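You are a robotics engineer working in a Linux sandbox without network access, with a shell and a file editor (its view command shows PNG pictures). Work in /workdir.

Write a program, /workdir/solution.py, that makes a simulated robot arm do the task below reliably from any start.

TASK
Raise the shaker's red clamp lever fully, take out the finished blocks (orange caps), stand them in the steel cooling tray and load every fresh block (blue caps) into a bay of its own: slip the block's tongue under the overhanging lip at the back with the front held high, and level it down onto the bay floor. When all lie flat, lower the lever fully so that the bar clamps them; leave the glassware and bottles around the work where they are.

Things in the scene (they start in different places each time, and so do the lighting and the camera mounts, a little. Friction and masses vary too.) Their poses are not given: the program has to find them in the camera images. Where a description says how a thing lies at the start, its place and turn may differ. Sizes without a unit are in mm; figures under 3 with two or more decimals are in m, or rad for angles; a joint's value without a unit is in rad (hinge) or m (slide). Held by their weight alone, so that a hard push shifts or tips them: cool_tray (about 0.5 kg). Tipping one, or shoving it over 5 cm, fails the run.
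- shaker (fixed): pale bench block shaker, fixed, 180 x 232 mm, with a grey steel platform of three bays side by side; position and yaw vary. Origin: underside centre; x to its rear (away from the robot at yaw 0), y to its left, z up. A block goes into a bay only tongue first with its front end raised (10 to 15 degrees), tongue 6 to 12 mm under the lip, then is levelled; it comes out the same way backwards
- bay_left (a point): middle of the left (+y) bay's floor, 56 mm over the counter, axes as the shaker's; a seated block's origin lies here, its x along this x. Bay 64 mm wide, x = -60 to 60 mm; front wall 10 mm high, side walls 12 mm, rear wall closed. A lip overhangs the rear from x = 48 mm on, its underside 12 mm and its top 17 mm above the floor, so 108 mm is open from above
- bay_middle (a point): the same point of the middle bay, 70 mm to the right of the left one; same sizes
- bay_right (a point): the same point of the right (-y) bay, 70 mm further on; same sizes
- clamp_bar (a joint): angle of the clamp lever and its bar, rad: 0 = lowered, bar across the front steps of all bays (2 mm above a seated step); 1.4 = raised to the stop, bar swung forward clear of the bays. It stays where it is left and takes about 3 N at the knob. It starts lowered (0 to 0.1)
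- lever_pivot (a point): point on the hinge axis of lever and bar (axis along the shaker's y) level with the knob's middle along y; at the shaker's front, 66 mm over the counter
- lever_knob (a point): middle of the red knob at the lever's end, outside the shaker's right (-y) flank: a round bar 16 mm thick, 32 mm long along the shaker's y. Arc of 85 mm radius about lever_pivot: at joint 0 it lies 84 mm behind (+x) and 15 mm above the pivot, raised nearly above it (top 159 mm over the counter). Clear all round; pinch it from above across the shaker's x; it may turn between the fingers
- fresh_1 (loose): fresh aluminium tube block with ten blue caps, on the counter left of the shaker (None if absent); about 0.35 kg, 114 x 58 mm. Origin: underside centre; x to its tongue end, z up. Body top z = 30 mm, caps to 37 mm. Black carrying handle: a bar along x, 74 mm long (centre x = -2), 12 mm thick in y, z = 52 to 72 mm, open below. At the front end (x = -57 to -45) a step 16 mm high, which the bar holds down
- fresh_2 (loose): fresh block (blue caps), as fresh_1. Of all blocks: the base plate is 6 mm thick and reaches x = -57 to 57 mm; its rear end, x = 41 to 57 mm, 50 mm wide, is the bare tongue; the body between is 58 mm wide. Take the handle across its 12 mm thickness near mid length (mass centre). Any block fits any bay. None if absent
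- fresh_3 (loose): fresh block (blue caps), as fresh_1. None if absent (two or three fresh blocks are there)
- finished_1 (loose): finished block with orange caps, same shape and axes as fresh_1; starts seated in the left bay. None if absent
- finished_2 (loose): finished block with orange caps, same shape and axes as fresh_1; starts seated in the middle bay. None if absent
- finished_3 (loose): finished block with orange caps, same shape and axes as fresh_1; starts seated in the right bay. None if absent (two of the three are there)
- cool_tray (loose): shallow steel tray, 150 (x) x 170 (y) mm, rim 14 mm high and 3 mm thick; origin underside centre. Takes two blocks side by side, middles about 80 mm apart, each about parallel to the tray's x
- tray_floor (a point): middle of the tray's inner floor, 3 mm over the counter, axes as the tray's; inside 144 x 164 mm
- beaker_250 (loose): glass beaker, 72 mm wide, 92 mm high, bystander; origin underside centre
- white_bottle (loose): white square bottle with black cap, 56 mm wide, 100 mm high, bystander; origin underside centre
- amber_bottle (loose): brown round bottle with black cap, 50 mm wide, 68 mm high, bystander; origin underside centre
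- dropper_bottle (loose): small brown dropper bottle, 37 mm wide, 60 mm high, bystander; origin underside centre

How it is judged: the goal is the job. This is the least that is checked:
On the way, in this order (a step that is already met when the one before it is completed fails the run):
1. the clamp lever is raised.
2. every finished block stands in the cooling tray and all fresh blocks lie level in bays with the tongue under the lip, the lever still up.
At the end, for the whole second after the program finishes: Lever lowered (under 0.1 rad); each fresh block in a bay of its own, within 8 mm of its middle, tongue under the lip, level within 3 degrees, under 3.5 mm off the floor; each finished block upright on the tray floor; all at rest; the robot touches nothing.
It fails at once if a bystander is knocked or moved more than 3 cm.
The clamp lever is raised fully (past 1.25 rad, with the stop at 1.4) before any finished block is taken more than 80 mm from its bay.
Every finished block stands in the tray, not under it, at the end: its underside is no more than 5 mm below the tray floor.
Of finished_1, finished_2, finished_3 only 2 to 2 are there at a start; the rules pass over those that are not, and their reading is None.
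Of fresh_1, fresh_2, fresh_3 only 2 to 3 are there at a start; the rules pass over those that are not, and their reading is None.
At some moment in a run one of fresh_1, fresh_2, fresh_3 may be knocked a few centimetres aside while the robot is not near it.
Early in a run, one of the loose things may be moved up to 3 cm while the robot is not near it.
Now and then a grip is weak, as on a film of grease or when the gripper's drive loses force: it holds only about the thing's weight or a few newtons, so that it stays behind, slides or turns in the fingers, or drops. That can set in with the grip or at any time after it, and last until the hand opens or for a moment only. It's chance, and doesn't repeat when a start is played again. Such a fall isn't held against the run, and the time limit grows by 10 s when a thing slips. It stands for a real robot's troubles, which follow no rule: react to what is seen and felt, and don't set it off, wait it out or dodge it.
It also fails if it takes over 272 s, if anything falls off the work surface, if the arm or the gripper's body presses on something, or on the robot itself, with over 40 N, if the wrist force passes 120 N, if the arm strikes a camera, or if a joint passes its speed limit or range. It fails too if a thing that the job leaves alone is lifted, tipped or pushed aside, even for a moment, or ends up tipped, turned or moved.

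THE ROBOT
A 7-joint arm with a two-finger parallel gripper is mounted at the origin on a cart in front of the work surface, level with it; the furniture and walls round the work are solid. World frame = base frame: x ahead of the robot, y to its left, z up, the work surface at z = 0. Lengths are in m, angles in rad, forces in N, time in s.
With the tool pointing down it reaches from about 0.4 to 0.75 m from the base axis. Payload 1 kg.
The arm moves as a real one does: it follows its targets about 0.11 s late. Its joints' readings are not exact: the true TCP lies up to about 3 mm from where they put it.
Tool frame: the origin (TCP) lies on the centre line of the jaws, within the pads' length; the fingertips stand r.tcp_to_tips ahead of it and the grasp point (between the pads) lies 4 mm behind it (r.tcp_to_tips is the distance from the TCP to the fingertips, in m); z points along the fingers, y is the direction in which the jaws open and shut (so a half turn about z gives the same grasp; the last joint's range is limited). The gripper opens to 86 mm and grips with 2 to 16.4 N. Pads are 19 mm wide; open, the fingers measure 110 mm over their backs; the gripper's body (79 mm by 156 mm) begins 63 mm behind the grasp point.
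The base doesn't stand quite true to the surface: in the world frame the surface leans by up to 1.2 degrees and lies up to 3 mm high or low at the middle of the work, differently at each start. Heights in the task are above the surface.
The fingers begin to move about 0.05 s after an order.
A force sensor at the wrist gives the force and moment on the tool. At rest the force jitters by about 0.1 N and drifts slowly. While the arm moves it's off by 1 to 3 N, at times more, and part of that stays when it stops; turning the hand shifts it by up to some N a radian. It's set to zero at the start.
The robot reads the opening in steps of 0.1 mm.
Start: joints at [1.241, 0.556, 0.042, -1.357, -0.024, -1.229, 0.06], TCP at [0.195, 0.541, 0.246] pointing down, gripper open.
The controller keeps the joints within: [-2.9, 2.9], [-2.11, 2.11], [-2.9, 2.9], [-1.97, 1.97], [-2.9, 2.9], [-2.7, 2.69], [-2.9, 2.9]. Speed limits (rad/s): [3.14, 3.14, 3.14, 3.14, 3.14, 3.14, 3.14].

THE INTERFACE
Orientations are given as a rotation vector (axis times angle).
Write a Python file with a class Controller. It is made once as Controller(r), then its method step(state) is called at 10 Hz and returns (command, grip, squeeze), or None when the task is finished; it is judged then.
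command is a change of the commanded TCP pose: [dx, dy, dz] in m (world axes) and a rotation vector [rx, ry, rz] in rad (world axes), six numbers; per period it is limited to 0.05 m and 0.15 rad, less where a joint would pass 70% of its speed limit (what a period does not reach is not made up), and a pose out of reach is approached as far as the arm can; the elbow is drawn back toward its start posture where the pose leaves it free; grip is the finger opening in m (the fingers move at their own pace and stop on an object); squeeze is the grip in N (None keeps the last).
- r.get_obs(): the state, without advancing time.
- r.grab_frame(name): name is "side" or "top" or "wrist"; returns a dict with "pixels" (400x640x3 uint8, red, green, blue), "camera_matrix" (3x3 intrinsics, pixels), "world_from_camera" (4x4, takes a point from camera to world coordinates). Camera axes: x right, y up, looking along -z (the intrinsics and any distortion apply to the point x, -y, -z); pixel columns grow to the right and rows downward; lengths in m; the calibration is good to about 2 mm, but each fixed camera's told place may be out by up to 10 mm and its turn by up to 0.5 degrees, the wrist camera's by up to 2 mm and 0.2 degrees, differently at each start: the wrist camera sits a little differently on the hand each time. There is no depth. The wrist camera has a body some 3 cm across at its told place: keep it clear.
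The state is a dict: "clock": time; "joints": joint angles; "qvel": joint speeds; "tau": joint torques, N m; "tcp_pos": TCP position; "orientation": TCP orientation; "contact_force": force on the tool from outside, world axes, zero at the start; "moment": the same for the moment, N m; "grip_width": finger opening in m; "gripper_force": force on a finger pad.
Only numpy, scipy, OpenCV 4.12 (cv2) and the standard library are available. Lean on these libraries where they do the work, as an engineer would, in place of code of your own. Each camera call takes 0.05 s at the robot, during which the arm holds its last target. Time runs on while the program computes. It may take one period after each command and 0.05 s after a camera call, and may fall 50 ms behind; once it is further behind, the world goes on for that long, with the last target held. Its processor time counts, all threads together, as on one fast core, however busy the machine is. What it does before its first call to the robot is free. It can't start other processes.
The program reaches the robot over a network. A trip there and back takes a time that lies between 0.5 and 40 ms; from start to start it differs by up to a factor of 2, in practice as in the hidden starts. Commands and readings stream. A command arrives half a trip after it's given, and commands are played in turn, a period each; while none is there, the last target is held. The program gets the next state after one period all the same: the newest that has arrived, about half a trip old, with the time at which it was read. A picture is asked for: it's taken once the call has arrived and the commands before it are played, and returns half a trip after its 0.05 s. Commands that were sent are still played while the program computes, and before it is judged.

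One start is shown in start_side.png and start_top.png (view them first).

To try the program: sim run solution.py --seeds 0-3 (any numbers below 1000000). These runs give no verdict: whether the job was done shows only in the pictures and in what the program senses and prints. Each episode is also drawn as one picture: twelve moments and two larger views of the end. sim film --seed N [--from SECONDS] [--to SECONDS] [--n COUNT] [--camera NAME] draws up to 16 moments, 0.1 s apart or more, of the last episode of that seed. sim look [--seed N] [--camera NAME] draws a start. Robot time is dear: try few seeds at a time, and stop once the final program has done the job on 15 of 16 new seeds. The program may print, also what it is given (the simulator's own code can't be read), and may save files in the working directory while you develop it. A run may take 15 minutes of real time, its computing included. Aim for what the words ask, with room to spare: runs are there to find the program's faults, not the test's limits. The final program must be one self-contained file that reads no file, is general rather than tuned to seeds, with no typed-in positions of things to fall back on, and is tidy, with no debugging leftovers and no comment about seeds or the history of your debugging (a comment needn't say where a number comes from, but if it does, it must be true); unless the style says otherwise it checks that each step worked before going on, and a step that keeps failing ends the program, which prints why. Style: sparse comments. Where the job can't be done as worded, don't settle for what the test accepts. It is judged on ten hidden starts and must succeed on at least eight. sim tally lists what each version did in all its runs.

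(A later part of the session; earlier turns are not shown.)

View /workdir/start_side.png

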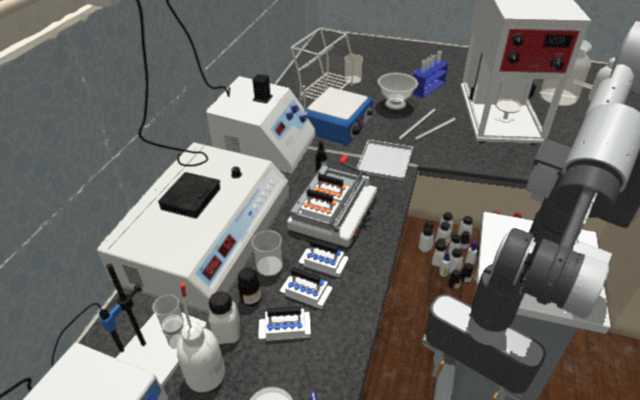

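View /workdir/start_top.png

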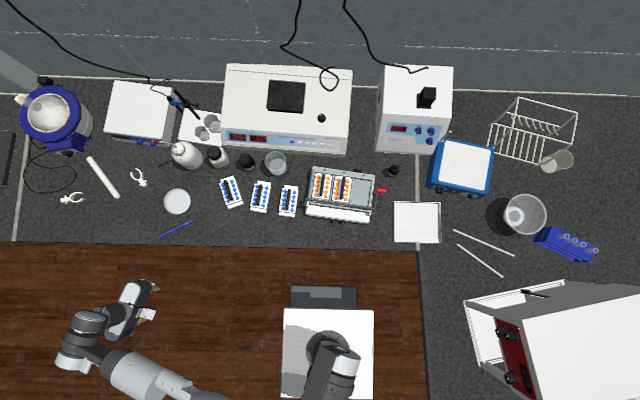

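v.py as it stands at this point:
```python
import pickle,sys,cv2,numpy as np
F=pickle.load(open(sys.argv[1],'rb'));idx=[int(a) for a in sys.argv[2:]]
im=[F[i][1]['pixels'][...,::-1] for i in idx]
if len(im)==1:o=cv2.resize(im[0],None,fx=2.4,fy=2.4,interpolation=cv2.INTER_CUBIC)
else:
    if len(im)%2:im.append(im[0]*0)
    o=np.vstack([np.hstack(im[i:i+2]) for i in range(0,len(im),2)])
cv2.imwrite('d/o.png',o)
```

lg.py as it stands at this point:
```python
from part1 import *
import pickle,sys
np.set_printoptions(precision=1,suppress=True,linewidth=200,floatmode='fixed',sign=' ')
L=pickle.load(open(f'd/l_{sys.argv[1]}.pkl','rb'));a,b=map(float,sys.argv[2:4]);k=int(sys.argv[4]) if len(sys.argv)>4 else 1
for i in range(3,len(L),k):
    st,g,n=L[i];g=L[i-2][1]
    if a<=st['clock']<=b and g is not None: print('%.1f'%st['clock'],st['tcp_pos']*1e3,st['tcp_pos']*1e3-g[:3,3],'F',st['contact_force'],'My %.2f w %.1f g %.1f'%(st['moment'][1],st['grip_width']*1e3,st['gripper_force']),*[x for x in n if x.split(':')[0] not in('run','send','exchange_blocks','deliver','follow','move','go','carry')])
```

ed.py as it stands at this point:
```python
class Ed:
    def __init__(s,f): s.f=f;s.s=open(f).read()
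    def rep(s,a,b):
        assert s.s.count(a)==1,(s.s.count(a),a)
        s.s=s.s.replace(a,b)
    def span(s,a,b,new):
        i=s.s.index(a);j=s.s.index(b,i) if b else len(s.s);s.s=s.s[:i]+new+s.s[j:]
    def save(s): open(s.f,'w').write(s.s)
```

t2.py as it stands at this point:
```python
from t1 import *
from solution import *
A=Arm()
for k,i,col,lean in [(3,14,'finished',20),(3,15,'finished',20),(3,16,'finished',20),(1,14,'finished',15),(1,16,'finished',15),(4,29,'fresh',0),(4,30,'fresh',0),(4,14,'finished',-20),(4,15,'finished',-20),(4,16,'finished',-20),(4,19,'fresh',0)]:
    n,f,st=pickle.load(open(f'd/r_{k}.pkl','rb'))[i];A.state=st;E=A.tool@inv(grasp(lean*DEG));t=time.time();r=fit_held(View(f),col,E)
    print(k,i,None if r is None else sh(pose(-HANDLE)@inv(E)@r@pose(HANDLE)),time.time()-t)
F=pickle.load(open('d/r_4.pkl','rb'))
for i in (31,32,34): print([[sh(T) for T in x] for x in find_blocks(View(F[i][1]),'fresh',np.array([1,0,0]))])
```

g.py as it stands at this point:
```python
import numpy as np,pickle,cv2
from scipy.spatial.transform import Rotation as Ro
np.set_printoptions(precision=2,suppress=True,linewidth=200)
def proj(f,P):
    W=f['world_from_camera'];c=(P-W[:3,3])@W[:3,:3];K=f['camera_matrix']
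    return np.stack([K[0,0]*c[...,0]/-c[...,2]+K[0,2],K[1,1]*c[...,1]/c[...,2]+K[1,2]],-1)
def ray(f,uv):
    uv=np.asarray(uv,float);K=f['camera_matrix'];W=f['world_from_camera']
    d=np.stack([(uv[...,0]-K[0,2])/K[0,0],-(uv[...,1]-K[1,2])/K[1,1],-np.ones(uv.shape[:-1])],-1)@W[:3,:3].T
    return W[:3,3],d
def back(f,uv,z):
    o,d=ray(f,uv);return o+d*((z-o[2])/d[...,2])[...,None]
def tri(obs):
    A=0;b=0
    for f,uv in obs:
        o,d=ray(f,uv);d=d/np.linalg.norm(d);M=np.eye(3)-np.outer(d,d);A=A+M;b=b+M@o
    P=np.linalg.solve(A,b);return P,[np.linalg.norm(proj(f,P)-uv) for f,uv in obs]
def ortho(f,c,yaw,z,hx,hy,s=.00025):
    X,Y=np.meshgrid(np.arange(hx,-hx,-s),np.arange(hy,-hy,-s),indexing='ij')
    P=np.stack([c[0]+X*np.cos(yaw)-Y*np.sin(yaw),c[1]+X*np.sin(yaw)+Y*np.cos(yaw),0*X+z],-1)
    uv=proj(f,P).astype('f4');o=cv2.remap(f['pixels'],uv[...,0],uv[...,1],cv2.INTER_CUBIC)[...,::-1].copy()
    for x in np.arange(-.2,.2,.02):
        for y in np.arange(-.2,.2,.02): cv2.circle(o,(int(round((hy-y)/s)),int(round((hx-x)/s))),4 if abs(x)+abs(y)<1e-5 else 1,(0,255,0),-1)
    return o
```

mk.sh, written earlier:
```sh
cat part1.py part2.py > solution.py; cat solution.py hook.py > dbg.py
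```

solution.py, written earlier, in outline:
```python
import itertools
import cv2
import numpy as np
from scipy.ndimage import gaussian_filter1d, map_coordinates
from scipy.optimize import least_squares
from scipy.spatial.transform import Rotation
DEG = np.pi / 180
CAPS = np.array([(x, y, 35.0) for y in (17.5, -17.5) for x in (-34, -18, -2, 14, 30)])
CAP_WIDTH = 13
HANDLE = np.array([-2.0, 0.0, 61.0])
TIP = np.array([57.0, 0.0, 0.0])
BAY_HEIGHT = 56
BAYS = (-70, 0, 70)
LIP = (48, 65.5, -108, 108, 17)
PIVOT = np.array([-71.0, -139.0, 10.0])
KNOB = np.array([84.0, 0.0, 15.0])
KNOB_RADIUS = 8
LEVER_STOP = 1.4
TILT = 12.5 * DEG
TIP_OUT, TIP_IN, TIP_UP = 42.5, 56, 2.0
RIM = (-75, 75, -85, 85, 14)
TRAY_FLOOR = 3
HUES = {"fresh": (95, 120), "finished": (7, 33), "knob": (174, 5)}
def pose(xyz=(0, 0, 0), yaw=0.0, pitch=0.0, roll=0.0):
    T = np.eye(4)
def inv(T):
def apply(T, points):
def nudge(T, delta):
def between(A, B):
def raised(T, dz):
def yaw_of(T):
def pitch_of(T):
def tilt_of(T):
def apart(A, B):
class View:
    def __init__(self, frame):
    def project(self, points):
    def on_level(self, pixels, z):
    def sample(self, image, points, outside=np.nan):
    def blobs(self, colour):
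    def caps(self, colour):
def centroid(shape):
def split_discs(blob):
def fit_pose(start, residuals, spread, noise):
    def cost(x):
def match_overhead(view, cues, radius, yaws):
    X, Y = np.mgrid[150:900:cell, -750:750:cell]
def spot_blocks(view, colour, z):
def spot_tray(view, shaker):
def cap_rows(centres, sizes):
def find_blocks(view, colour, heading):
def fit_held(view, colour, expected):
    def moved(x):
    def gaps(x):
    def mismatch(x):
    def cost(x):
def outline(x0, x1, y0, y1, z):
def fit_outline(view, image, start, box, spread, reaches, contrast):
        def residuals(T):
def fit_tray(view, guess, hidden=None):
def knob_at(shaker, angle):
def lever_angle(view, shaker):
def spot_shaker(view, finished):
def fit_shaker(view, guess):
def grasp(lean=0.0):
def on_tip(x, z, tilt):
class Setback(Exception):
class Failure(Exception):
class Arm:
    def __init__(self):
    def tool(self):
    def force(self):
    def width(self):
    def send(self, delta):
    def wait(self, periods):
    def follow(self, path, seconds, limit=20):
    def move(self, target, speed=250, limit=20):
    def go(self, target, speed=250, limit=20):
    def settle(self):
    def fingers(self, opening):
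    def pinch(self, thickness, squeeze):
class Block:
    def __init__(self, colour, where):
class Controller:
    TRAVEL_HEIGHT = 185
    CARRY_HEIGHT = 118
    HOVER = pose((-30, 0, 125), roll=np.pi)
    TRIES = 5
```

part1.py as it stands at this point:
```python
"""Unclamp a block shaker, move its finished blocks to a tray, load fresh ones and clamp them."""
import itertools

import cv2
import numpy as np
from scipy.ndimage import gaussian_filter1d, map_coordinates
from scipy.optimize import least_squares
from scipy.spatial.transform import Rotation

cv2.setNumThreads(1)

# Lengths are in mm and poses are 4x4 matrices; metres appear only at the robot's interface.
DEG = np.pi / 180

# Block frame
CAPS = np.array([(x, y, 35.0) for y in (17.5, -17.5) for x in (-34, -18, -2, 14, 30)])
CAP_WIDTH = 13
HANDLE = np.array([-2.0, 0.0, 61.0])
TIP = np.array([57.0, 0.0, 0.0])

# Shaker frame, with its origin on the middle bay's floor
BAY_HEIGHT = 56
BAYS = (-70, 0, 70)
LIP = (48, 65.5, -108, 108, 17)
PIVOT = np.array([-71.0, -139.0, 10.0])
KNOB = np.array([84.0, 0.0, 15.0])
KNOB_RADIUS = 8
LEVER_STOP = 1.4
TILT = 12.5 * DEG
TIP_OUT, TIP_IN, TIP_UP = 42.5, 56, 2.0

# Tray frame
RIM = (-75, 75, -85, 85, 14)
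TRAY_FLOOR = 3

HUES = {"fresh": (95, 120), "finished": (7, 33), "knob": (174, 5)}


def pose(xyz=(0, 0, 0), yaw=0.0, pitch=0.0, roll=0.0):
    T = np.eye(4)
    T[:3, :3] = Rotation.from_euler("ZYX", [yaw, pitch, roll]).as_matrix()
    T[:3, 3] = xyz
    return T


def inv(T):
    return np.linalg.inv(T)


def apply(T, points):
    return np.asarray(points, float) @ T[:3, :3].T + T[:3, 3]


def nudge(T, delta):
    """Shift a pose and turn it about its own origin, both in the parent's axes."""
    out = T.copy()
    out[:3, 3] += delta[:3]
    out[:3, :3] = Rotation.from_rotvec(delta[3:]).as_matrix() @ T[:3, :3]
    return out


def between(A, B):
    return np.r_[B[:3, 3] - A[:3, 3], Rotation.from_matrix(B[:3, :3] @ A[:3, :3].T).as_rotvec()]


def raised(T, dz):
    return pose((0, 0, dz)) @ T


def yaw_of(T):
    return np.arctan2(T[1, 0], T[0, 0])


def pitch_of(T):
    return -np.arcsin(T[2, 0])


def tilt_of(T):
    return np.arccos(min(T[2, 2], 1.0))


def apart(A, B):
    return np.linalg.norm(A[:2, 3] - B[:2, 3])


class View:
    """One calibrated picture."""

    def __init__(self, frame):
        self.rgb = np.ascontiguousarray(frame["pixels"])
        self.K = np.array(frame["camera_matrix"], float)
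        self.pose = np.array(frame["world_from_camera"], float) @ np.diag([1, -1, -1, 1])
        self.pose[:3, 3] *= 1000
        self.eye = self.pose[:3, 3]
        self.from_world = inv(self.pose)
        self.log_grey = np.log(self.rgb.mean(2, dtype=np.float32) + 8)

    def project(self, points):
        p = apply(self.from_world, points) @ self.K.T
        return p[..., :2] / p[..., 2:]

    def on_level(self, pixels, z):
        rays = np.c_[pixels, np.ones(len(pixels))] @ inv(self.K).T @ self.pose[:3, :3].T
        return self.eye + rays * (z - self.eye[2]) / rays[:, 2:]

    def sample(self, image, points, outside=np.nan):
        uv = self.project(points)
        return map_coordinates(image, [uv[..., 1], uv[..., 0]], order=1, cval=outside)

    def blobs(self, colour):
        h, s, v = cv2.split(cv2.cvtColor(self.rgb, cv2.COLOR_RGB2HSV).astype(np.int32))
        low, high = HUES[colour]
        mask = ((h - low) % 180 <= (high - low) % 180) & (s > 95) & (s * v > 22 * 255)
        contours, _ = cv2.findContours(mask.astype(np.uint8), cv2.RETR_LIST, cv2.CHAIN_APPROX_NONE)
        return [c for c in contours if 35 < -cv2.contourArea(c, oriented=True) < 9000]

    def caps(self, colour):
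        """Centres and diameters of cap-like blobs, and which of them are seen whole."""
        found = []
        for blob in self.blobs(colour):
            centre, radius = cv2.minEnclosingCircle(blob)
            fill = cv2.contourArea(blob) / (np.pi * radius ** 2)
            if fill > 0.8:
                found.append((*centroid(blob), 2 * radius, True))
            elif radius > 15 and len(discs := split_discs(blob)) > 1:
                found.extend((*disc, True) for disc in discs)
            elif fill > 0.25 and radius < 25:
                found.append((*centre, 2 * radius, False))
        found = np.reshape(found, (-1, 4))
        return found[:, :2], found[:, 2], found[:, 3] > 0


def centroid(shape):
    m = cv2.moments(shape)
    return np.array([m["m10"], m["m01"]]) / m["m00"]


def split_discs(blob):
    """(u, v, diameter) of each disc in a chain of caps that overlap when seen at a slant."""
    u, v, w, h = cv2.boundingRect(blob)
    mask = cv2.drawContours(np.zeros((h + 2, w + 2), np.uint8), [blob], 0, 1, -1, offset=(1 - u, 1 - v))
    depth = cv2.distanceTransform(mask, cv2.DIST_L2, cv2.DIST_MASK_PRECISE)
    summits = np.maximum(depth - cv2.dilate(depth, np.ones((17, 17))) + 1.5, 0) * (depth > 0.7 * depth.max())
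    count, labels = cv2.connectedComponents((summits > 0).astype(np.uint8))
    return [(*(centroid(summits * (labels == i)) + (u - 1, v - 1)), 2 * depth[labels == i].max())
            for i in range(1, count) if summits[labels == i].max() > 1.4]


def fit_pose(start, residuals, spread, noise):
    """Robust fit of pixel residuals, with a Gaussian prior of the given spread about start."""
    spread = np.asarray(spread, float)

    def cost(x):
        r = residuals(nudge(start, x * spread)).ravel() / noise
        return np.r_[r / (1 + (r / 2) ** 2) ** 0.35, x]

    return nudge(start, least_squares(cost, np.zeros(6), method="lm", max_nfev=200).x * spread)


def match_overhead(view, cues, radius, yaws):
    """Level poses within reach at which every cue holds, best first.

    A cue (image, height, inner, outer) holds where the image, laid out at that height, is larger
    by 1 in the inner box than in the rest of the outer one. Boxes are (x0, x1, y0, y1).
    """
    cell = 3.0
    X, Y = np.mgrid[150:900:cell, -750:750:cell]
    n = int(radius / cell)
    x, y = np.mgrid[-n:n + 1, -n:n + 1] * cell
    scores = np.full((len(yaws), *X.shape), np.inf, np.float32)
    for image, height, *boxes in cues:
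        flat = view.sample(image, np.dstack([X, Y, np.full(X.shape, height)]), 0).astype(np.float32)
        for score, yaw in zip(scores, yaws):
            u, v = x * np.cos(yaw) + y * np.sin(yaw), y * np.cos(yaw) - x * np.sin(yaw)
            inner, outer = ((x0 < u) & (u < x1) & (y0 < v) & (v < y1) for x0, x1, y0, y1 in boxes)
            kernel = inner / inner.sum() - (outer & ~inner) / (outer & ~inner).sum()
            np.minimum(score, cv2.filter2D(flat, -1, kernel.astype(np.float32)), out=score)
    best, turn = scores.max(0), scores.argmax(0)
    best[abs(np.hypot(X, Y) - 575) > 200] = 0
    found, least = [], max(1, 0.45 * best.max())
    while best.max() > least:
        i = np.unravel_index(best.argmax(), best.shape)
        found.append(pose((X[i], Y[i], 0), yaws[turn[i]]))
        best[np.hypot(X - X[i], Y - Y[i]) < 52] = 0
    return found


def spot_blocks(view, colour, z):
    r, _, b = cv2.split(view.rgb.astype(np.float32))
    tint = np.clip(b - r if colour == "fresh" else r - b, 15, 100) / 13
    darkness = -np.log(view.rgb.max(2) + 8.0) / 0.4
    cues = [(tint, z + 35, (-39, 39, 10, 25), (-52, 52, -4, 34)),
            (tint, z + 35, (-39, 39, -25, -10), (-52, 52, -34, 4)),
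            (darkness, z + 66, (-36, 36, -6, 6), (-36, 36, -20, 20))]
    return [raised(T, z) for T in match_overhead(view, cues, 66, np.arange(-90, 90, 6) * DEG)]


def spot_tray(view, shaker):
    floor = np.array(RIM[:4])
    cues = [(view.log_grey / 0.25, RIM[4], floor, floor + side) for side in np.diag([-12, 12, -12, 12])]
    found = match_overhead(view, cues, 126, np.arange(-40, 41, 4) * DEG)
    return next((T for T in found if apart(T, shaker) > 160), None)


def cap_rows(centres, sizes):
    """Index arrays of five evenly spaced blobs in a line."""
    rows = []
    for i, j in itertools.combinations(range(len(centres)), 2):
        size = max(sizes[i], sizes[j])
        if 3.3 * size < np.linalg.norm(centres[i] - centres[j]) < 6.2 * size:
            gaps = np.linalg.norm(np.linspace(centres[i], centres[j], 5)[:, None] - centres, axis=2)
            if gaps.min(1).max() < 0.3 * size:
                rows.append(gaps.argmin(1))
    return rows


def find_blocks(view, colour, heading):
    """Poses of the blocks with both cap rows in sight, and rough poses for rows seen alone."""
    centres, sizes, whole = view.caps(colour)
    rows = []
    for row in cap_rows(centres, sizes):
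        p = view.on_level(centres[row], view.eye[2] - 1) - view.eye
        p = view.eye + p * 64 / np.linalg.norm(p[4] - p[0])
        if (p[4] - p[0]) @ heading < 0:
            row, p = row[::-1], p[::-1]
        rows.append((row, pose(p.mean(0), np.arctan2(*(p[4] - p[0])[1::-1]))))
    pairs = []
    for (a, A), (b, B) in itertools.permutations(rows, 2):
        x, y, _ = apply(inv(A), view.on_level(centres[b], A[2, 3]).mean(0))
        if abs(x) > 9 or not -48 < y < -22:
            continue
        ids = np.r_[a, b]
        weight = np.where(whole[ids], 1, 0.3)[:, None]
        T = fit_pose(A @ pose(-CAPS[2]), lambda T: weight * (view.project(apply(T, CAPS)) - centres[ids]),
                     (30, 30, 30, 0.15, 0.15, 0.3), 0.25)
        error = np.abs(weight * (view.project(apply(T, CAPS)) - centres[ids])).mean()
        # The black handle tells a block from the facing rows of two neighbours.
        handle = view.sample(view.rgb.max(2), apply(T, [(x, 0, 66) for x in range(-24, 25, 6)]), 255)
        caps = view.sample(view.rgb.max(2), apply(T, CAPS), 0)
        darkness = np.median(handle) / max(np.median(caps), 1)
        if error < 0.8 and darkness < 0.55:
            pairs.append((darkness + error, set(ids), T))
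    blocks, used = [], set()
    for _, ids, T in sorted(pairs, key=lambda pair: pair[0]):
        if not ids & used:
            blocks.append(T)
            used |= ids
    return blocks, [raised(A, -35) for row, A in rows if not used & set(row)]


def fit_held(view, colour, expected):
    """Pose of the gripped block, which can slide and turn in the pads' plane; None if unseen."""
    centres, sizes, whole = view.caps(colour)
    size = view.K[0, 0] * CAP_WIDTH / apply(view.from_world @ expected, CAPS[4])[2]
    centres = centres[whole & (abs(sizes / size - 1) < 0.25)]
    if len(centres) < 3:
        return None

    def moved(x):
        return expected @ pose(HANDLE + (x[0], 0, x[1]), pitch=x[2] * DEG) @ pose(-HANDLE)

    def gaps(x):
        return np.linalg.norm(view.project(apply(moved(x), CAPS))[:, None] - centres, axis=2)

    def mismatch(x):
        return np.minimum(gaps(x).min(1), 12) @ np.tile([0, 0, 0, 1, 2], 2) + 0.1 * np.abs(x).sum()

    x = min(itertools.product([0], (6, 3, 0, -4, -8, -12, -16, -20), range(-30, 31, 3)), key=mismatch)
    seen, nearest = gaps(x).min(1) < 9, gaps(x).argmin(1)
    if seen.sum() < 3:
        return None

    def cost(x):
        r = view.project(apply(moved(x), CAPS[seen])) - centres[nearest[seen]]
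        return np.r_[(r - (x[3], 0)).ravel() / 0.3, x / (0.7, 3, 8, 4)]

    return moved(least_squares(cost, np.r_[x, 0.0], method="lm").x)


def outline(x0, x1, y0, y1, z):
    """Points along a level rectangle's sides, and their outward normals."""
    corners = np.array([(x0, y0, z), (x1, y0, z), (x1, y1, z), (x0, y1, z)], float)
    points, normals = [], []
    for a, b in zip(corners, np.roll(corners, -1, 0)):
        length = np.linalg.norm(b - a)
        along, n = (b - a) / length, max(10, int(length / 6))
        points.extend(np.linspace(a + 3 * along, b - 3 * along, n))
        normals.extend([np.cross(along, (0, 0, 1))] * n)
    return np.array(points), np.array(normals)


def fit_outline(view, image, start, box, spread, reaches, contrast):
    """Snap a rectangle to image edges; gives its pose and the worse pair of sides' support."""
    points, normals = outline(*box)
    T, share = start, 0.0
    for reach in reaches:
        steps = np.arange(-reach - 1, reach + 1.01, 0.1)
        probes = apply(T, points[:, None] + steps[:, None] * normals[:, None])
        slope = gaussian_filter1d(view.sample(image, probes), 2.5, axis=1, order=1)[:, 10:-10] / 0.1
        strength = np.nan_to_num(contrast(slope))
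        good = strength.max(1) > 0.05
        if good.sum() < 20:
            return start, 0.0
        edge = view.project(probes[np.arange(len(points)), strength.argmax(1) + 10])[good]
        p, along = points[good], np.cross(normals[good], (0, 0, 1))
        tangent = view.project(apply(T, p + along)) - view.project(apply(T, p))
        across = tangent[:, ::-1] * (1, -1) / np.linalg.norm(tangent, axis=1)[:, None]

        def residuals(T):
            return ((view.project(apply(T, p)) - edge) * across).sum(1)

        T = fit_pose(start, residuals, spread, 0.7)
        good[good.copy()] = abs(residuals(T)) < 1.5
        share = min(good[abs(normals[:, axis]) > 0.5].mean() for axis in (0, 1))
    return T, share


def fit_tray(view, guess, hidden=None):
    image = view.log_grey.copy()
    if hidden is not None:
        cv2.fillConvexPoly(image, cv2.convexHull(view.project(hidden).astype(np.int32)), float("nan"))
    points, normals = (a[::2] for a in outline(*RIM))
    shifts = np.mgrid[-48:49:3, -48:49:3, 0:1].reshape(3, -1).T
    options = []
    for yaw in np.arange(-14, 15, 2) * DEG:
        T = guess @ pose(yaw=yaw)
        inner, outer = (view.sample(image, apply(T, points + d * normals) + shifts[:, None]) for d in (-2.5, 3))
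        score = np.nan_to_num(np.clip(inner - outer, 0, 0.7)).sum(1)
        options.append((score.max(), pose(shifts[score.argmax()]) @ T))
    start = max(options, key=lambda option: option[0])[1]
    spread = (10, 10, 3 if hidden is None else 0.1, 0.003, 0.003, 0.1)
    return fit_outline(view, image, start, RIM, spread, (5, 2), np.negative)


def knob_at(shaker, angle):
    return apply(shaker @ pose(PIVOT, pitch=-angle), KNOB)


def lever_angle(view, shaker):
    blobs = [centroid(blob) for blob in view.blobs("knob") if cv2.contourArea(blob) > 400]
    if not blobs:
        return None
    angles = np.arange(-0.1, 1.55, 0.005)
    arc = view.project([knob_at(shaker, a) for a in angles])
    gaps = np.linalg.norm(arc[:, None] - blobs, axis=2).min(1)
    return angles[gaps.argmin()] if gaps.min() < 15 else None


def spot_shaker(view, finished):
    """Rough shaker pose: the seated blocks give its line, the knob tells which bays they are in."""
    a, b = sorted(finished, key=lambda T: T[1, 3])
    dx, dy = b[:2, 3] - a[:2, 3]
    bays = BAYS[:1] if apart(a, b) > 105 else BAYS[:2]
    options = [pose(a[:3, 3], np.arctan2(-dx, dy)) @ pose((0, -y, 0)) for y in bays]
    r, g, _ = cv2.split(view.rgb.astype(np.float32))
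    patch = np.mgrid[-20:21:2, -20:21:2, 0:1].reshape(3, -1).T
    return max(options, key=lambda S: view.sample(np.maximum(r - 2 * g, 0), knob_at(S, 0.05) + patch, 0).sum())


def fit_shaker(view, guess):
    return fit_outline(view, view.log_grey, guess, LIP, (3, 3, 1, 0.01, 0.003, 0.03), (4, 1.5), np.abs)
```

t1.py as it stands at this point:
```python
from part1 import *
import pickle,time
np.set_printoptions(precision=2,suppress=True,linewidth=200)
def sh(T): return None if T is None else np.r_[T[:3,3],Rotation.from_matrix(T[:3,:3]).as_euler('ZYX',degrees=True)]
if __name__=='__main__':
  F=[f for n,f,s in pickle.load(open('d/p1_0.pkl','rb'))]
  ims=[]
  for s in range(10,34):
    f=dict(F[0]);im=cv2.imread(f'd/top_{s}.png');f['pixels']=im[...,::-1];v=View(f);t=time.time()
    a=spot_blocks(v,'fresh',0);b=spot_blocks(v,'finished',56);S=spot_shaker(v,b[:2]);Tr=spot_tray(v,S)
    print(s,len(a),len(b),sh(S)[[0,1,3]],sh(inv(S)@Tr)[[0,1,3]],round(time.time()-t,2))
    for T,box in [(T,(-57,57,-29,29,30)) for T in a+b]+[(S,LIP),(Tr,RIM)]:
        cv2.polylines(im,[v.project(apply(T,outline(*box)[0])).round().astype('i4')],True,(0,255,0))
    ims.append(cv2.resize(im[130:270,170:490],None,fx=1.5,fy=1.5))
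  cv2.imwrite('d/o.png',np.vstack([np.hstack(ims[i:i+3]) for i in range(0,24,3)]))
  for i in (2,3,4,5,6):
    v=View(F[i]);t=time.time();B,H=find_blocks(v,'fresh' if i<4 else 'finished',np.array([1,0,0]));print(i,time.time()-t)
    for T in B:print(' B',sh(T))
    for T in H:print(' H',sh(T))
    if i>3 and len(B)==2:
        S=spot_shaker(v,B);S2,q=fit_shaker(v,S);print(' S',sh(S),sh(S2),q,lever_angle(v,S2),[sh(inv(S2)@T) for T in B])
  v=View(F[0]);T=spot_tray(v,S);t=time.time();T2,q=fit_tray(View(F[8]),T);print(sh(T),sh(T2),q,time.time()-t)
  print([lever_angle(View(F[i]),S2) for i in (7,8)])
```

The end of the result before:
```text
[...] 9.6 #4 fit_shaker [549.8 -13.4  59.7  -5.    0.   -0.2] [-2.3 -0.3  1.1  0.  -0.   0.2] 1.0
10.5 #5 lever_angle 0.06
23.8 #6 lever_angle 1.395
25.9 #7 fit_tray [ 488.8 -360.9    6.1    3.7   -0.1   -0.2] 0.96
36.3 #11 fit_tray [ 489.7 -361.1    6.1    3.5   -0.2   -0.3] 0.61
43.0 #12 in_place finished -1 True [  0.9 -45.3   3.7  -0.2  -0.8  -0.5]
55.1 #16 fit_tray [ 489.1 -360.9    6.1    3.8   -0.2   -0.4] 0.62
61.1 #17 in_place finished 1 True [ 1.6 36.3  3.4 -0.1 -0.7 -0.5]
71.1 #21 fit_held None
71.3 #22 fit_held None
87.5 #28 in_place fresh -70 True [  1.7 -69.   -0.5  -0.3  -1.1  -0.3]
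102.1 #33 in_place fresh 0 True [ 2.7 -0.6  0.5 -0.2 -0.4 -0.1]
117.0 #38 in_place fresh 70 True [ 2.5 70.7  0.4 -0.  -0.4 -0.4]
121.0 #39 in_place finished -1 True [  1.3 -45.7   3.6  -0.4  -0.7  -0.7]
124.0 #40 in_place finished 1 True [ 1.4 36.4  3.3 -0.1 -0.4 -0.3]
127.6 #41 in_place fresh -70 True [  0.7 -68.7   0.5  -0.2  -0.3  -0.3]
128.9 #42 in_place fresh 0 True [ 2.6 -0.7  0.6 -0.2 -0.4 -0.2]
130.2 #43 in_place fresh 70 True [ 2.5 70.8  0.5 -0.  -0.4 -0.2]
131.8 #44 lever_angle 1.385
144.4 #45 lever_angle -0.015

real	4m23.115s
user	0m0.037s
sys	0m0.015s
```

```bash
cd /workdir; tail -8 d/t_5.txt; python3 v.py d/r_5.pkl 0 24 25 26; cp d/o.png d/o1.png; python3 v.py d/r_12.pkl 20 21 23 24; cp d/o.png d/o2.png;python3 v.py d/r_10.pkl 11 2; grep -A9 "#19" d/t_12.txt; python3 lg.py 6 15 19.5 3|cut -c1-120;python3 lg.py 6 109.5 114 2|cut -c1-120;  python3 lg.py 12 66 76 3|cut -c1-120
```

View /workdir/d/o1.png

View /workdir/d/o2.png

View /workdir/d/o.png

```text
54.8 #16 fit_tray [ 453.1 -303.5   -5.5    2.3   -0.6   -0.1] 0.62
59.9 #17 in_place finished 1 True [-5.5 23.3  3.6  0.  -0.8  0.1]
67.2 #19 in_place fresh 0 False [ 41.1 394.3 -58.  -35.7  -2.1  -0.3]
67.2 #19 lean 0
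69.8 #20 fit_held [-1.6  0.8  0.5] tip [ 81.8 359.7 -54.  -35.8   1.   -0.5]
75.0 #21 fit_held [-0.7 -1.5 -1.3] tip [41.9 -0.7 23.6 -0.1 11.4 -0. ]
76.4 #22 fit_held [-0.2 -0.2 -0.5] tip [42.7 -1.2  2.3 -0.1 12.1 -0.1]
80.7 #23 in_place fresh 0 True [ 1.1 -0.3  0.1 -0.1 -1.  -0.8]
15.2 [ 592.9 -146.1   72.1] [-0.2  0.1 -1.8] F [-4.0  4.0  2.3] My -0.05 w 15.8 g 10.0 set_lever:11 swing:11
15.5 [ 592.7 -146.1   73.4] [-0.0  0.1 -2.0] F [-2.8  3.3 -4.5] My -0.38 w 15.8 g 10.0 set_lever:11 swing:11
15.8 [ 590.9 -146.4   81.7] [ 0.6  0.2 -0.8] F [-2.6  3.5 -5.1] My -0.42 w 15.8 g 10.0 set_lever:11 swing:11
16.1 [ 587.0 -146.9   93.5] [ 1.5  0.3 -0.4] F [-1.9  3.3 -4.2] My -0.60 w 15.8 g 10.0 set_lever:11 swing:11
16.4 [ 580.1 -147.9  107.5] [ 2.6  0.5 -0.1] F [-0.1  4.3 -2.6] My -0.89 w 15.8 g 10.0 set_lever:11 swing:11
16.7 [ 569.8 -149.4  121.9] [ 3.8  0.8  0.6] F [ 0.8  4.8 -1.0] My -1.07 w 15.8 g 10.0 set_lever:11 swing:11
17.0 [ 557.0 -151.1  134.2] [ 5.2  1.0  1.8] F [ 1.5  3.9  0.5] My -1.16 w 15.8 g 10.0 set_lever:11 swing:11
17.3 [ 543.1 -153.1  143.2] [ 6.6  1.4  3.4] F [ 2.1  2.4  2.0] My -1.26 w 15.8 g 10.0 set_lever:11 swing:11
17.6 [ 529.7 -154.9  149.0] [ 7.5  1.6  5.1] F [ 1.4  4.6  5.6] My -1.27 w 15.8 g 10.0 set_lever:11 swing:11
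17.9 [ 518.2 -156.5  151.7] [ 7.4  1.6  6.3] F [ 1.1  4.9  9.0] My -1.08 w 15.8 g 10.0 set_lever:11 swing:11
18.2 [ 510.6 -157.6  151.4] [ 6.7  1.6  5.9] F [ 1.9  4.5  6.9] My -1.23 w 15.8 g 10.0 set_lever:11 swing:11
18.5 [ 510.6 -157.6  151.5] [ 8.1  1.8  6.0] F [ 4.2  5.3  5.1] My -1.61 w 15.8 g 10.0 set_lever:11 swing:13 wait:2
18.8 [ 510.6 -157.6  151.5] [ 6.9  1.6  6.0] F [ 4.4  5.8  4.9] My -1.66 w 15.8 g 10.0 set_lever:11 swing:14
19.1 [ 510.1 -157.6  151.6] [ 0.1  0.7  6.1] F [ 0.4  3.9 -0.2] My -0.82 w 17.1 g 2.1 set_lever:14 let_go:1 fingers:2 wa
19.4 [ 506.3 -158.6  146.9] [-3.6 -0.3  1.4] F [-4.1  3.6 -0.1] My 0.00 w 37.9 g 0.0 set_lever:14 let_go:1 fingers:5 wai
109.7 [ 509.1 -158.4  147.6] [-0.3  0.1  0.6] F [-4.2  3.5  0.1] My 0.03 w 37.9 g 0.0 set_lever:11 swing:10 pinch:2 wait
109.9 [ 509.0 -158.4  146.4] [-0.4  0.1 -0.6] F [-4.6  3.7  0.2] My 0.03 w 36.7 g 0.0 set_lever:11 swing:10 pinch:3 fing
110.1 [ 510.7 -158.2  145.8] [ 1.3  0.4 -1.3] F [-2.5  3.1 -1.5] My -0.30 w 15.8 g 10.0 set_lever:11 swing:10 pinch:3 fi
110.3 [ 510.7 -158.2  145.7] [ 1.2  0.4 -1.3] F [-1.8  4.0  0.1] My -0.46 w 15.8 g 10.0 set_lever:11 swing:11
110.5 [ 510.7 -158.2  145.8] [-1.0  0.1 -1.3] F [-1.0  3.3 -1.1] My -0.58 w 15.8 g 10.0 set_lever:11 swing:11
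110.7 [ 510.7 -158.1  146.0] [-7.1 -0.8 -0.9] F [ -4.1   0.7 -11.6] My -0.12 w 15.8 g 10.0 set_lever:11 swing:11
110.9 [ 518.6 -157.0  146.1] [-6.9 -0.8 -0.2] F [-8.2  1.2 -7.3] My 0.81 w 15.8 g 10.0 set_lever:11 swing:11
111.1 [ 528.9 -155.6  145.3] [-4.1 -0.5  0.4] F [-8.8  0.9 -6.0] My 0.96 w 15.8 g 10.0 set_lever:11 swing:11
111.3 [ 537.6 -154.5  143.6] [-4.1 -0.6  1.1] F [-9.1  2.1 -3.8] My 1.04 w 15.8 g 10.0 set_lever:11 swing:11
111.5 [ 547.2 -153.1  140.5] [-3.8 -0.6  2.0] F [-9.5  1.9 -2.5] My 1.07 w 15.8 g 10.0 set_lever:11 swing:11
111.7 [ 557.1 -151.8  135.8] [-3.2 -0.7  2.8] F [-9.3  2.0 -0.8] My 1.07 w 15.8 g 10.0 set_lever:11 swing:11
111.9 [ 566.3 -150.5  129.6] [-2.5 -0.6  3.5] F [-9.2  2.5  1.2] My 1.00 w 15.8 g 10.0 set_lever:11 swing:11
112.1 [ 576.0 -149.1  120.6] [-0.4 -0.4  3.4] F [-7.9  1.8  3.8] My 0.79 w 15.8 g 10.0 set_lever:11 swing:11
112.3 [ 583.1 -148.1  110.5] [ 0.6 -0.3  2.8] F [-5.7  1.8  3.8] My 0.55 w 15.8 g 10.0 set_lever:11 swing:11
112.5 [ 587.7 -147.4  100.2] [ 0.5 -0.3  2.3] F [-5.3  2.0  4.0] My 0.39 w 15.8 g 10.0 set_lever:11 swing:11
112.7 [ 590.8 -147.0   90.7] [ 0.4 -0.4  2.0] F [-4.5  1.3  3.8] My 0.26 w 15.8 g 10.0 set_lever:11 swing:11
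112.9 [ 592.7 -146.7   82.4] [ 0.4 -0.4  1.7] F [-4.7  1.2  4.2] My 0.17 w 15.8 g 10.0 set_lever:11 swing:11
113.1 [ 593.4 -146.6   78.2] [ 0.1 -0.4  3.9] F [-7.9  3.1 14.9] My 0.74 w 15.8 g 10.0 set_lever:11 swing:11
113.3 [ 594.0 -146.5   75.6] [ 0.2 -0.4  5.4] F [-7.6  2.5  3.9] My 0.56 w 17.1 g 1.3 set_lever:14 let_go:1 fingers:2 wa
113.5 [ 596.1 -143.9   70.2] [ 2.3  2.2 -0.0] F [-4.7  4.0  0.3] My 0.07 w 37.1 g 0.0 set_lever:14 let_go:1 fingers:5 wa
113.7 [ 594.3 -145.3   69.2] [ 0.5  0.8 -1.1] F [-4.7  3.6  0.1] My 0.03 w 37.9 g 0.0 set_lever:14 let_go:2
113.9 [ 591.8 -145.0   69.2] [-1.9  1.1 -4.8] F [-4.7  3.7 -0.5] My 0.02 w 37.9 g 0.0 set_lever:14 let_go:2
66.2 [ 579.5  159.8  169.6] [-0.2 -2.5 -3.6] F [ 1.1  1.3  0.9] My 0.00 w 37.9 g 0.0 inspect:5 travel:4
66.5 [ 580.9  160.8  186.4] [-1.2 -0.9 -0.3] F [-0.3  0.8 -0.6] My 0.02 w 37.9 g 0.0 inspect:5 travel:5
66.8 [ 603.9  155.8  205.1] [-2.4 -0.7  1.9] F [ 0.1  1.4  0.9] My -0.01 w 37.9 g 0.0 inspect:5 travel:5
67.1 [ 623.5  151.0  217.3] [-0.2 -1.8  2.3] F [ 0.4  0.9  1.2] My -0.01 w 37.9 g 0.0 inspect:5 travel:7 settle:2 wait:2
67.4 [ 623.5  151.9  215.5] [-0.2 -1.0  0.5] F [-0.0  1.1  0.7] My -0.01 w 37.9 g 0.0 inspect:5 travel:6
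67.8 [ 628.1  152.9  207.5] [ 2.6 -1.0  6.1] F [ 0.9  1.1  1.2] My -0.01 w 37.9 g 0.0 inspect:5 travel:6
68.1 [ 631.0  155.8  159.9] [-0.4 -1.4  4.4] F [-0.1  1.1 -0.3] My -0.01 w 37.9 g 0.0 inspect:5 travel:6
68.4 [ 634.3  158.0  128.5] [-0.7 -1.3  0.5] F [ 0.1  0.9  0.1] My -0.01 w 37.9 g 0.0 inspect:5 travel:7 settle:2 wait:2
68.8 [ 635.3  158.2  128.2] [ 0.2 -1.1  0.2] F [ 0.1  0.9  0.6] My -0.00 w 37.9 g 0.0 take:9
69.1 [ 645.7  156.6  111.9] [-3.2 -1.6  1.7] F [ 0.5  1.8  1.6] My -0.02 w 37.9 g 0.0 take:9
69.4 [ 661.1  155.5   91.7] [-1.6 -1.6 -0.7] F [ 0.4  1.3  0.1] My -0.02 w 37.9 g 0.0 take:10
69.7 [ 665.9  157.1   83.0] [ 3.2 -0.0  4.4] F [ 0.5  1.7  0.8] My -0.03 w 37.9 g 0.0 take:10
70.0 [ 662.9  156.9   60.6] [ 0.3 -0.1  1.3] F [ 0.2  1.5  0.5] My 0.01 w 37.9 g 0.0 take:11 pinch:2 wait:2
70.3 [ 663.2  155.0   57.6] [ 0.6 -1.9  0.3] F [ 0.2  1.5  0.5] My -0.01 w 36.7 g 0.0 take:11 pinch:3 fingers:2 wait:2
70.6 [ 663.1  155.9   57.7] [ 0.4 -1.1  0.3] F [ 0.3  1.3  0.5] My -0.02 w 11.9 g 16.4 take:19
70.9 [ 661.1  155.0   57.7] [-1.9 -1.9 -5.8] F [ 1.0  1.1  0.2] My -0.21 w 11.9 g 16.4 take:21 check_hold:3 wait:2
71.2 [ 662.0  155.3   63.9] [-1.2 -1.6 -1.7] F [ 0.1  1.3 -2.2] My -0.04 w 11.9 g 16.4 take:21 check_hold:3 wait:2
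71.6 [ 662.6  155.9   65.2] [-0.5 -1.1  0.9] F [ 0.0  1.4 -2.1] My -0.02 w 11.9 g 16.4 put_down:6
71.9 [ 665.0  157.4   61.9] [ 1.8  0.5  4.6] F [ 0.4  1.5 -1.3] My 0.02 w 13.2 g 0.0 let_go:1 fingers:2 wait:2
72.2 [ 665.8  156.3   59.5] [ 2.7 -0.6  2.2] F [ 0.0  1.2  1.0] My 0.01 w 37.8 g 0.0 let_go:1 fingers:5 wait:2
72.5 [ 662.7  155.1   58.2] [-0.4 -1.8 -2.8] F [ 0.7  0.9  0.7] My -0.02 w 37.9 g 0.0 let_go:2
72.8 [ 662.4  153.5   89.1] [-0.8 -3.6 -5.2] F [ 1.0  1.3  2.2] My -0.02 w 37.9 g 0.0 let_go:2
73.1 [ 662.7  156.3  108.8] [ 1.6 -1.1 -0.1] F [ 0.5  1.6  0.3] My -0.02 w 37.9 g 0.0 inspect:5 travel:6
73.4 [ 644.2  160.9  121.9] [ 2.0  2.0 -0.8] F [ 0.3  1.4  0.9] My 0.01 w 37.9 g 0.0 inspect:5 travel:6
73.7 [ 634.9  159.2  128.5] [ 0.1 -0.3  0.5] F [ 0.5  1.4  0.9] My -0.00 w 37.9 g 0.0 inspect:5 travel:7 settle:5 wait:2
74.1 [ 635.1  158.5  128.4] [-1.7 -1.1  3.0] F [ 0.2  1.0  0.9] My 0.01 w 37.9 g 0.0 take:9
74.4 [ 651.9  158.4  104.5] [-3.2 -1.5  2.8] F [ 0.8  1.3  0.0] My -0.02 w 37.9 g 0.0 take:9
74.7 [ 662.1  158.7   90.9] [-0.2 -1.3  0.5] F [ 0.3  1.4  0.8] My 0.00 w 37.9 g 0.0 take:10
75.0 [ 664.3  159.8   75.0] [ 2.0 -0.1  3.8] F [ 0.3  1.1  0.3] My -0.01 w 37.9 g 0.0 take:10
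75.3 [ 662.1  160.0   57.7] [-0.1  0.2  0.3] F [ 0.5  1.2  0.3] My 0.00 w 37.9 g 0.0 take:11 pinch:2 wait:2
75.6 [ 662.4  159.6   57.5] [ 0.2 -0.2  0.0] F [ 0.3  1.5  0.5] My 0.01 w 22.6 g 0.0 take:11 pinch:3 fingers:5 wait:2
75.9 [ 662.7  158.9   57.7] [ 0.4 -0.9  0.3] F [ 0.5  1.9  1.3] My -0.07 w 11.9 g 16.4 take:19
```

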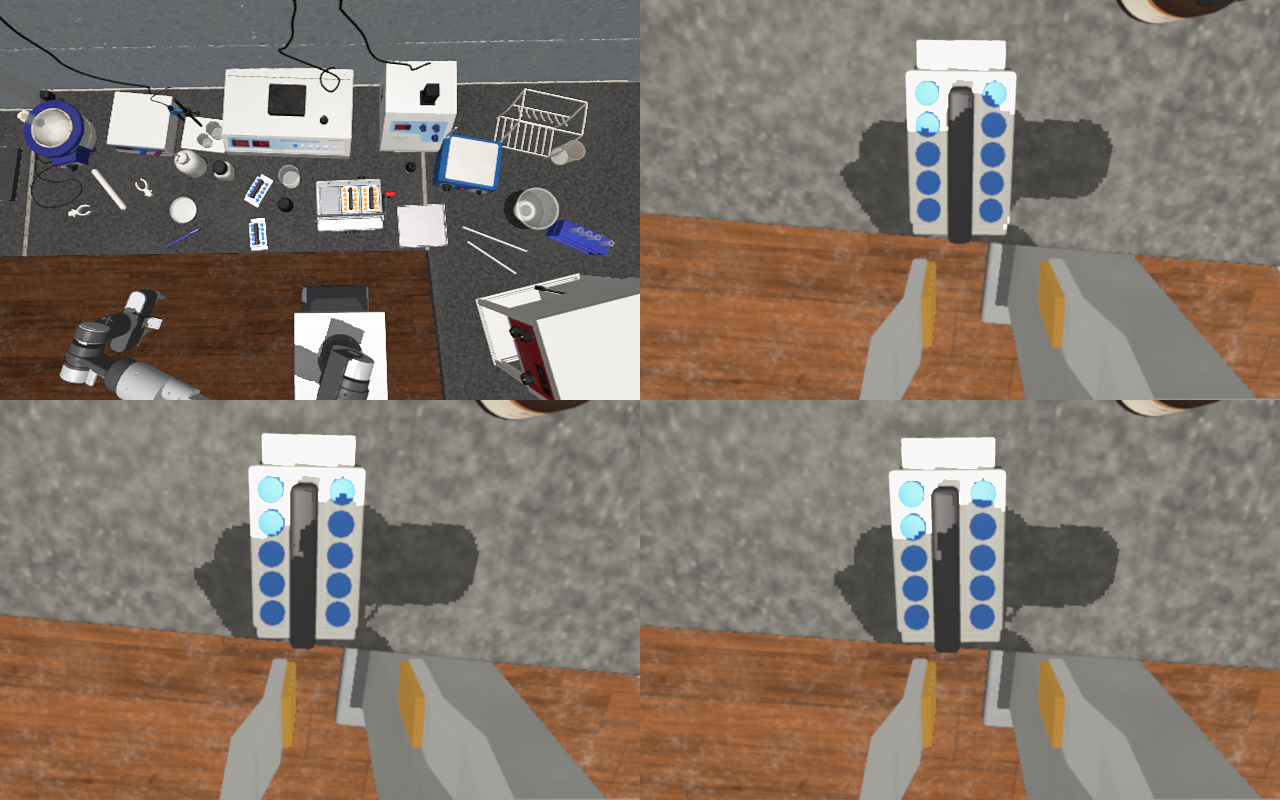

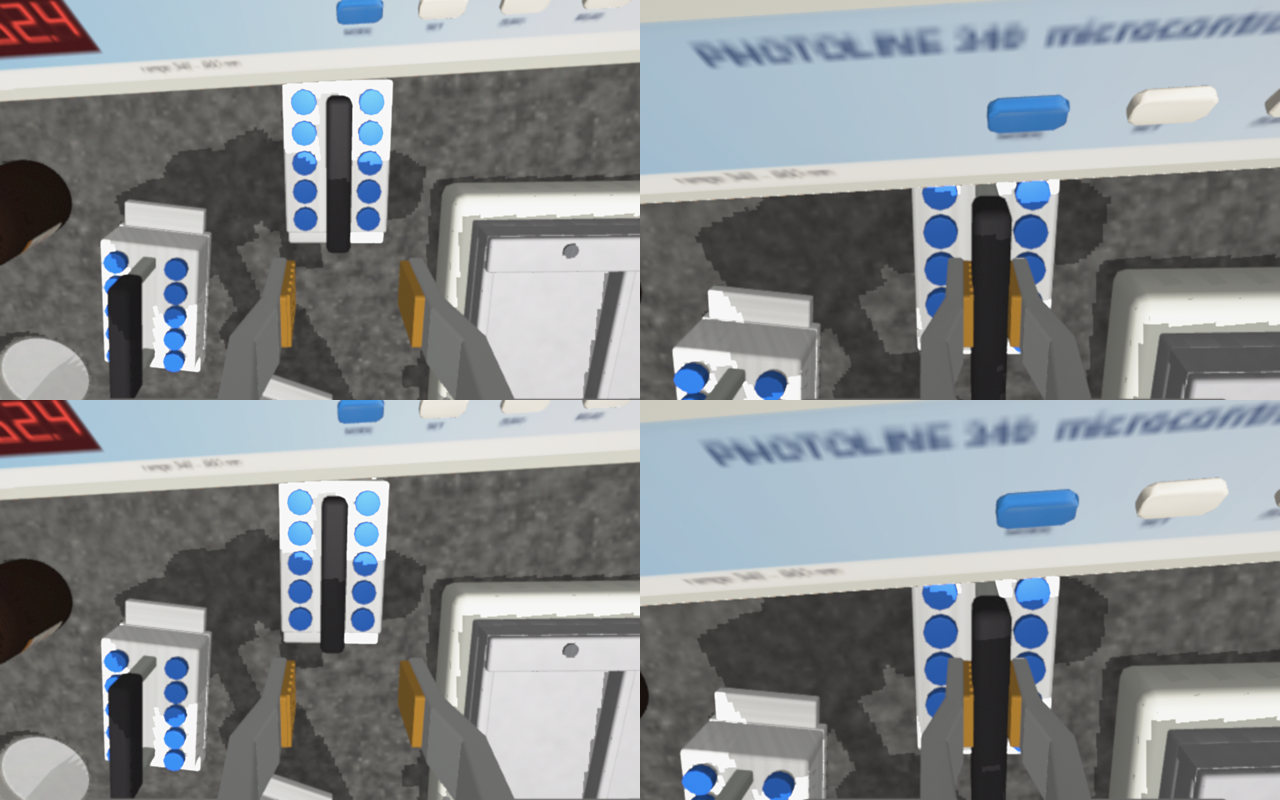

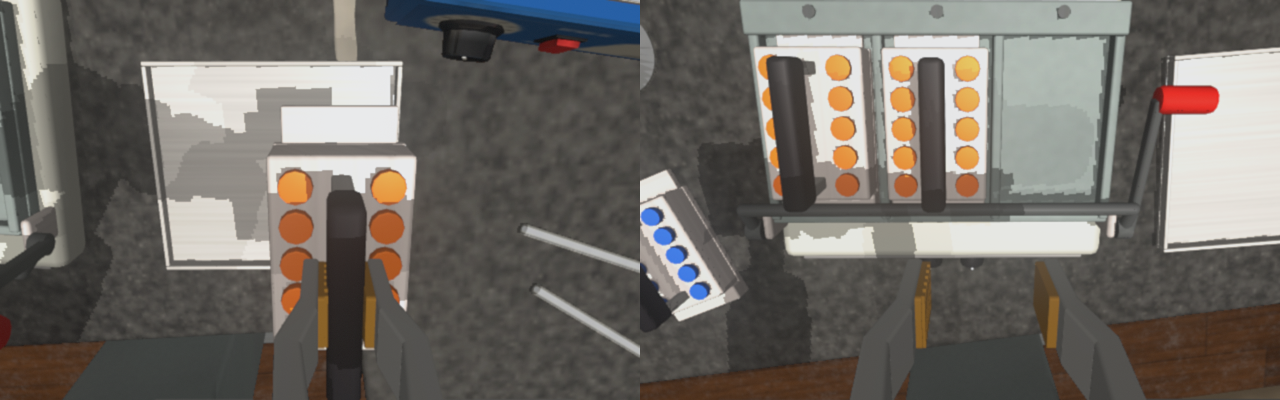

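```bash
cd /workdir; python3 - <<'E'
from ed import Ed
e=Ed('part1.py')
e.rep('"fresh": (95, 120), "finished": (7, 33), "knob": (174, 5)','"fresh": (84, 122), "finished": (5, 35), "knob": (172, 4)')
e.rep("& (s > 95) & (s * v > 22 * 255)","& (s * v / 255 > np.clip(0.37 * v, 22, 52))")
e.span("    def moved(x):","def outline",'''    def moved(x):
        return expected @ pose(HANDLE + x[:3], pitch=x[3] * DEG) @ pose(-HANDLE)

    def gaps(x):
        return np.linalg.norm(view.project(apply(moved(x), CAPS))[:, None] - centres, axis=2)

    def mismatch(x):
        return np.minimum(gaps(x).min(1), 12) @ np.tile([0, 0, 0, 1, 2], 2) + 0.1 * np.abs(x).sum()

    x = min(itertools.product([0], (-1.5, 0, 1.5), range(-21, 7, 3), range(-30, 31, 3)), key=mismatch)
    seen, nearest = gaps(x).min(1) < 9, gaps(x).argmin(1)
    if seen.sum() < 3:
        return None

    def cost(x):
        r = view.project(apply(moved(x), CAPS[seen])) - centres[nearest[seen]]
        return np.r_[r.ravel() / 0.3, x / (0.7, 2, 3, 8)]

    return moved(least_squares(cost, np.array(x, float), method="lm").x)


''')
e.save()
E
sh mk.sh; python3 t2.py; cat > a5.py <<'E'
from t1 import *
import g
from solution import *
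F=[f for n,f,s in pickle.load(open('d/r_12.pkl','rb'))]
print(g.tri([(F[20],(359,10)),(F[21],(388,111))]),View(F[21]).eye)
F=[f for n,f,s in pickle.load(open('d/p1_0.pkl','rb'))]
np.set_printoptions(precision=3)
print('top corner',g.tri([(F[0],(351,127)),(F[1],(271,162))]),'panel low',g.tri([(F[0],(349,146)),(F[1],(288,181))]),'r',g.tri([(F[0],(383,117)),(F[1],(250,119))]))
A=Arm()
n,f,st=pickle.load(open(f'd/r_10.pkl','rb'))[11];A.state=st;E=A.tool@inv(grasp(0));print(View(f).caps('finished'),sh(inv(E)@fit_held(View(f),'finished',E)))
F=pickle.load(open('d/r_5.pkl','rb'))
for i in (19,24,25,26): print([[sh(T) for T in x] for x in find_blocks(View(F[i][1]),'fresh',np.array([1,0,0]))])
print(F[25][1]['pixels'][90,255:290:2])
E
python3 a5.py; grep -A4 "lean -20" d/t_8.txt
```

```text
3 14 [ 0.59  1.94 -0.71 -0.   -0.8  -0.  ] 0.05715370178222656
3 15 [ 0.56  1.93 -0.76  0.   -0.87 -0.  ] 0.04510760307312012
3 16 [ 0.47  2.   -0.71 -0.   -0.97  0.  ] 0.04360771179199219
1 14 [-1.18  0.26  0.66 -0.   -3.25  0.  ] 0.049005985260009766
1 16 [-0.83  0.44  0.03 -0.   -3.39 -0.  ] 0.04420161247253418
4 29 [-0.66 -0.07 -1.44  0.   -3.43 -0.  ] 0.046384572982788086
4 30 [  0.17  -0.07  -1.62  -0.   -20.44   0.  ] 0.06497526168823242
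4 14 [-0.06 -0.03  2.9   0.    3.55  0.  ] 0.043230295181274414
4 15 [-0.05 -0.14  2.76  0.    2.51 -0.  ] 0.04454517364501953
4 16 [ 0.01 -0.18  3.44  0.    4.26  0.  ] 0.04396772384643555
4 19 [-0.86  0.33  1.26 -0.   -0.14 -0.  ] 0.04431486129760742
[[array([565.38, -36.3 ,  66.02,  -7.51, -12.72,  -0.39]), array([ 546.62, -104.47,   70.06,   -5.66,   -7.1 ,   -5.39])], []]
[[array([ 538.1 , -104.74,   56.82,   -7.47,   -1.36,   -0.72]), array([565.68, -37.04,  66.3 ,  -7.54, -12.76,  -0.51])], []]
[[array([564.69, -36.26,  66.2 ,  -7.44, -12.75,  -0.69]), array([ 539.75, -106.93,   62.27,   -6.29,   -5.17,   -6.85])], []]
(array([0.73, 0.15, 0.12]), [np.float64(0.36475747802075364), np.float64(0.6341584207055627)]) [736.4  158.29 198.44]
top corner (array([ 0.778, -0.043,  0.12 ]), [np.float64(8.321774011854343), np.float64(9.965971831339278)]) panel low (array([ 0.728, -0.039,  0.064]), [np.float64(7.704312848455679), np.float64(9.42528915922018)]) r (array([ 0.831, -0.134,  0.185]), [np.float64(3.9413227901719985), np.float64(4.45442765660332)])
(array([[265.619, 366.046],
       [263.728, 386.452],
       [384.104, 264.104],
       [291.585, 263.748],
       [290.709, 295.707],
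       [386.25 , 226.641],
       [295.515, 226.715],
       [388.197, 187.157],
       [294.631, 187.167]]), array([14.142, 18.   , 34.7  , 23.409, 17.889, 35.513, 35.549, 36.548, 36.284]), array([ True,  True, False,  True,  True,  True,  True,  True,  True])) [ 2.435  2.947  0.197  0.    -2.379 -0.   ]
[[array([570.38 , 354.924,   1.7  , -33.811,  -2.098,   0.415])], [array([424.345, 301.006,  -8.645,   4.95 ,   0.   ,   0.   ])]]
[[array([431.361, 286.942,  -2.215,   5.259,  -0.896,   0.416])], []]
[[array([431.235, 286.905,  -2.144,   5.261,  -0.947,   0.331])], []]
[[array([431.363, 286.755,  -2.052,   5.224,  -1.09 ,   0.165])], []]
[[248 247 247]
 [212 240 247]
 [153 235 247]
 [160 237 247]
 [163 238 247]
 [168 239 247]
 [172 241 247]
 [176 242 247]
 [179 243 247]
 [180 243 247]
 [182 243 247]
 [183 244 247]
 [185 244 247]
 [182 244 247]
 [146 213 247]
 [249 248 247]
 [247 247 247]
 [252 253 253]]
45.0 #13 lean -20
48.7 #14 fit_held [-0.4  1.   1.8] tip [51.8 70.   0.2  0.  14.4 -0. ]
49.6 #15 fit_held [-0.1 -0.1 -1.4] tip [41.7 70.7  1.1  0.1 11.4 -0. ]
53.6 #16 fit_held [-0.3  0.6  2.3] tip [  -5.8 -214.6   59.7   10.7    1.7    0. ]
53.6 #16 fit_tray [ 453.7 -269.5   -0.5    2.8   -0.4   -0.4] 0.25
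```

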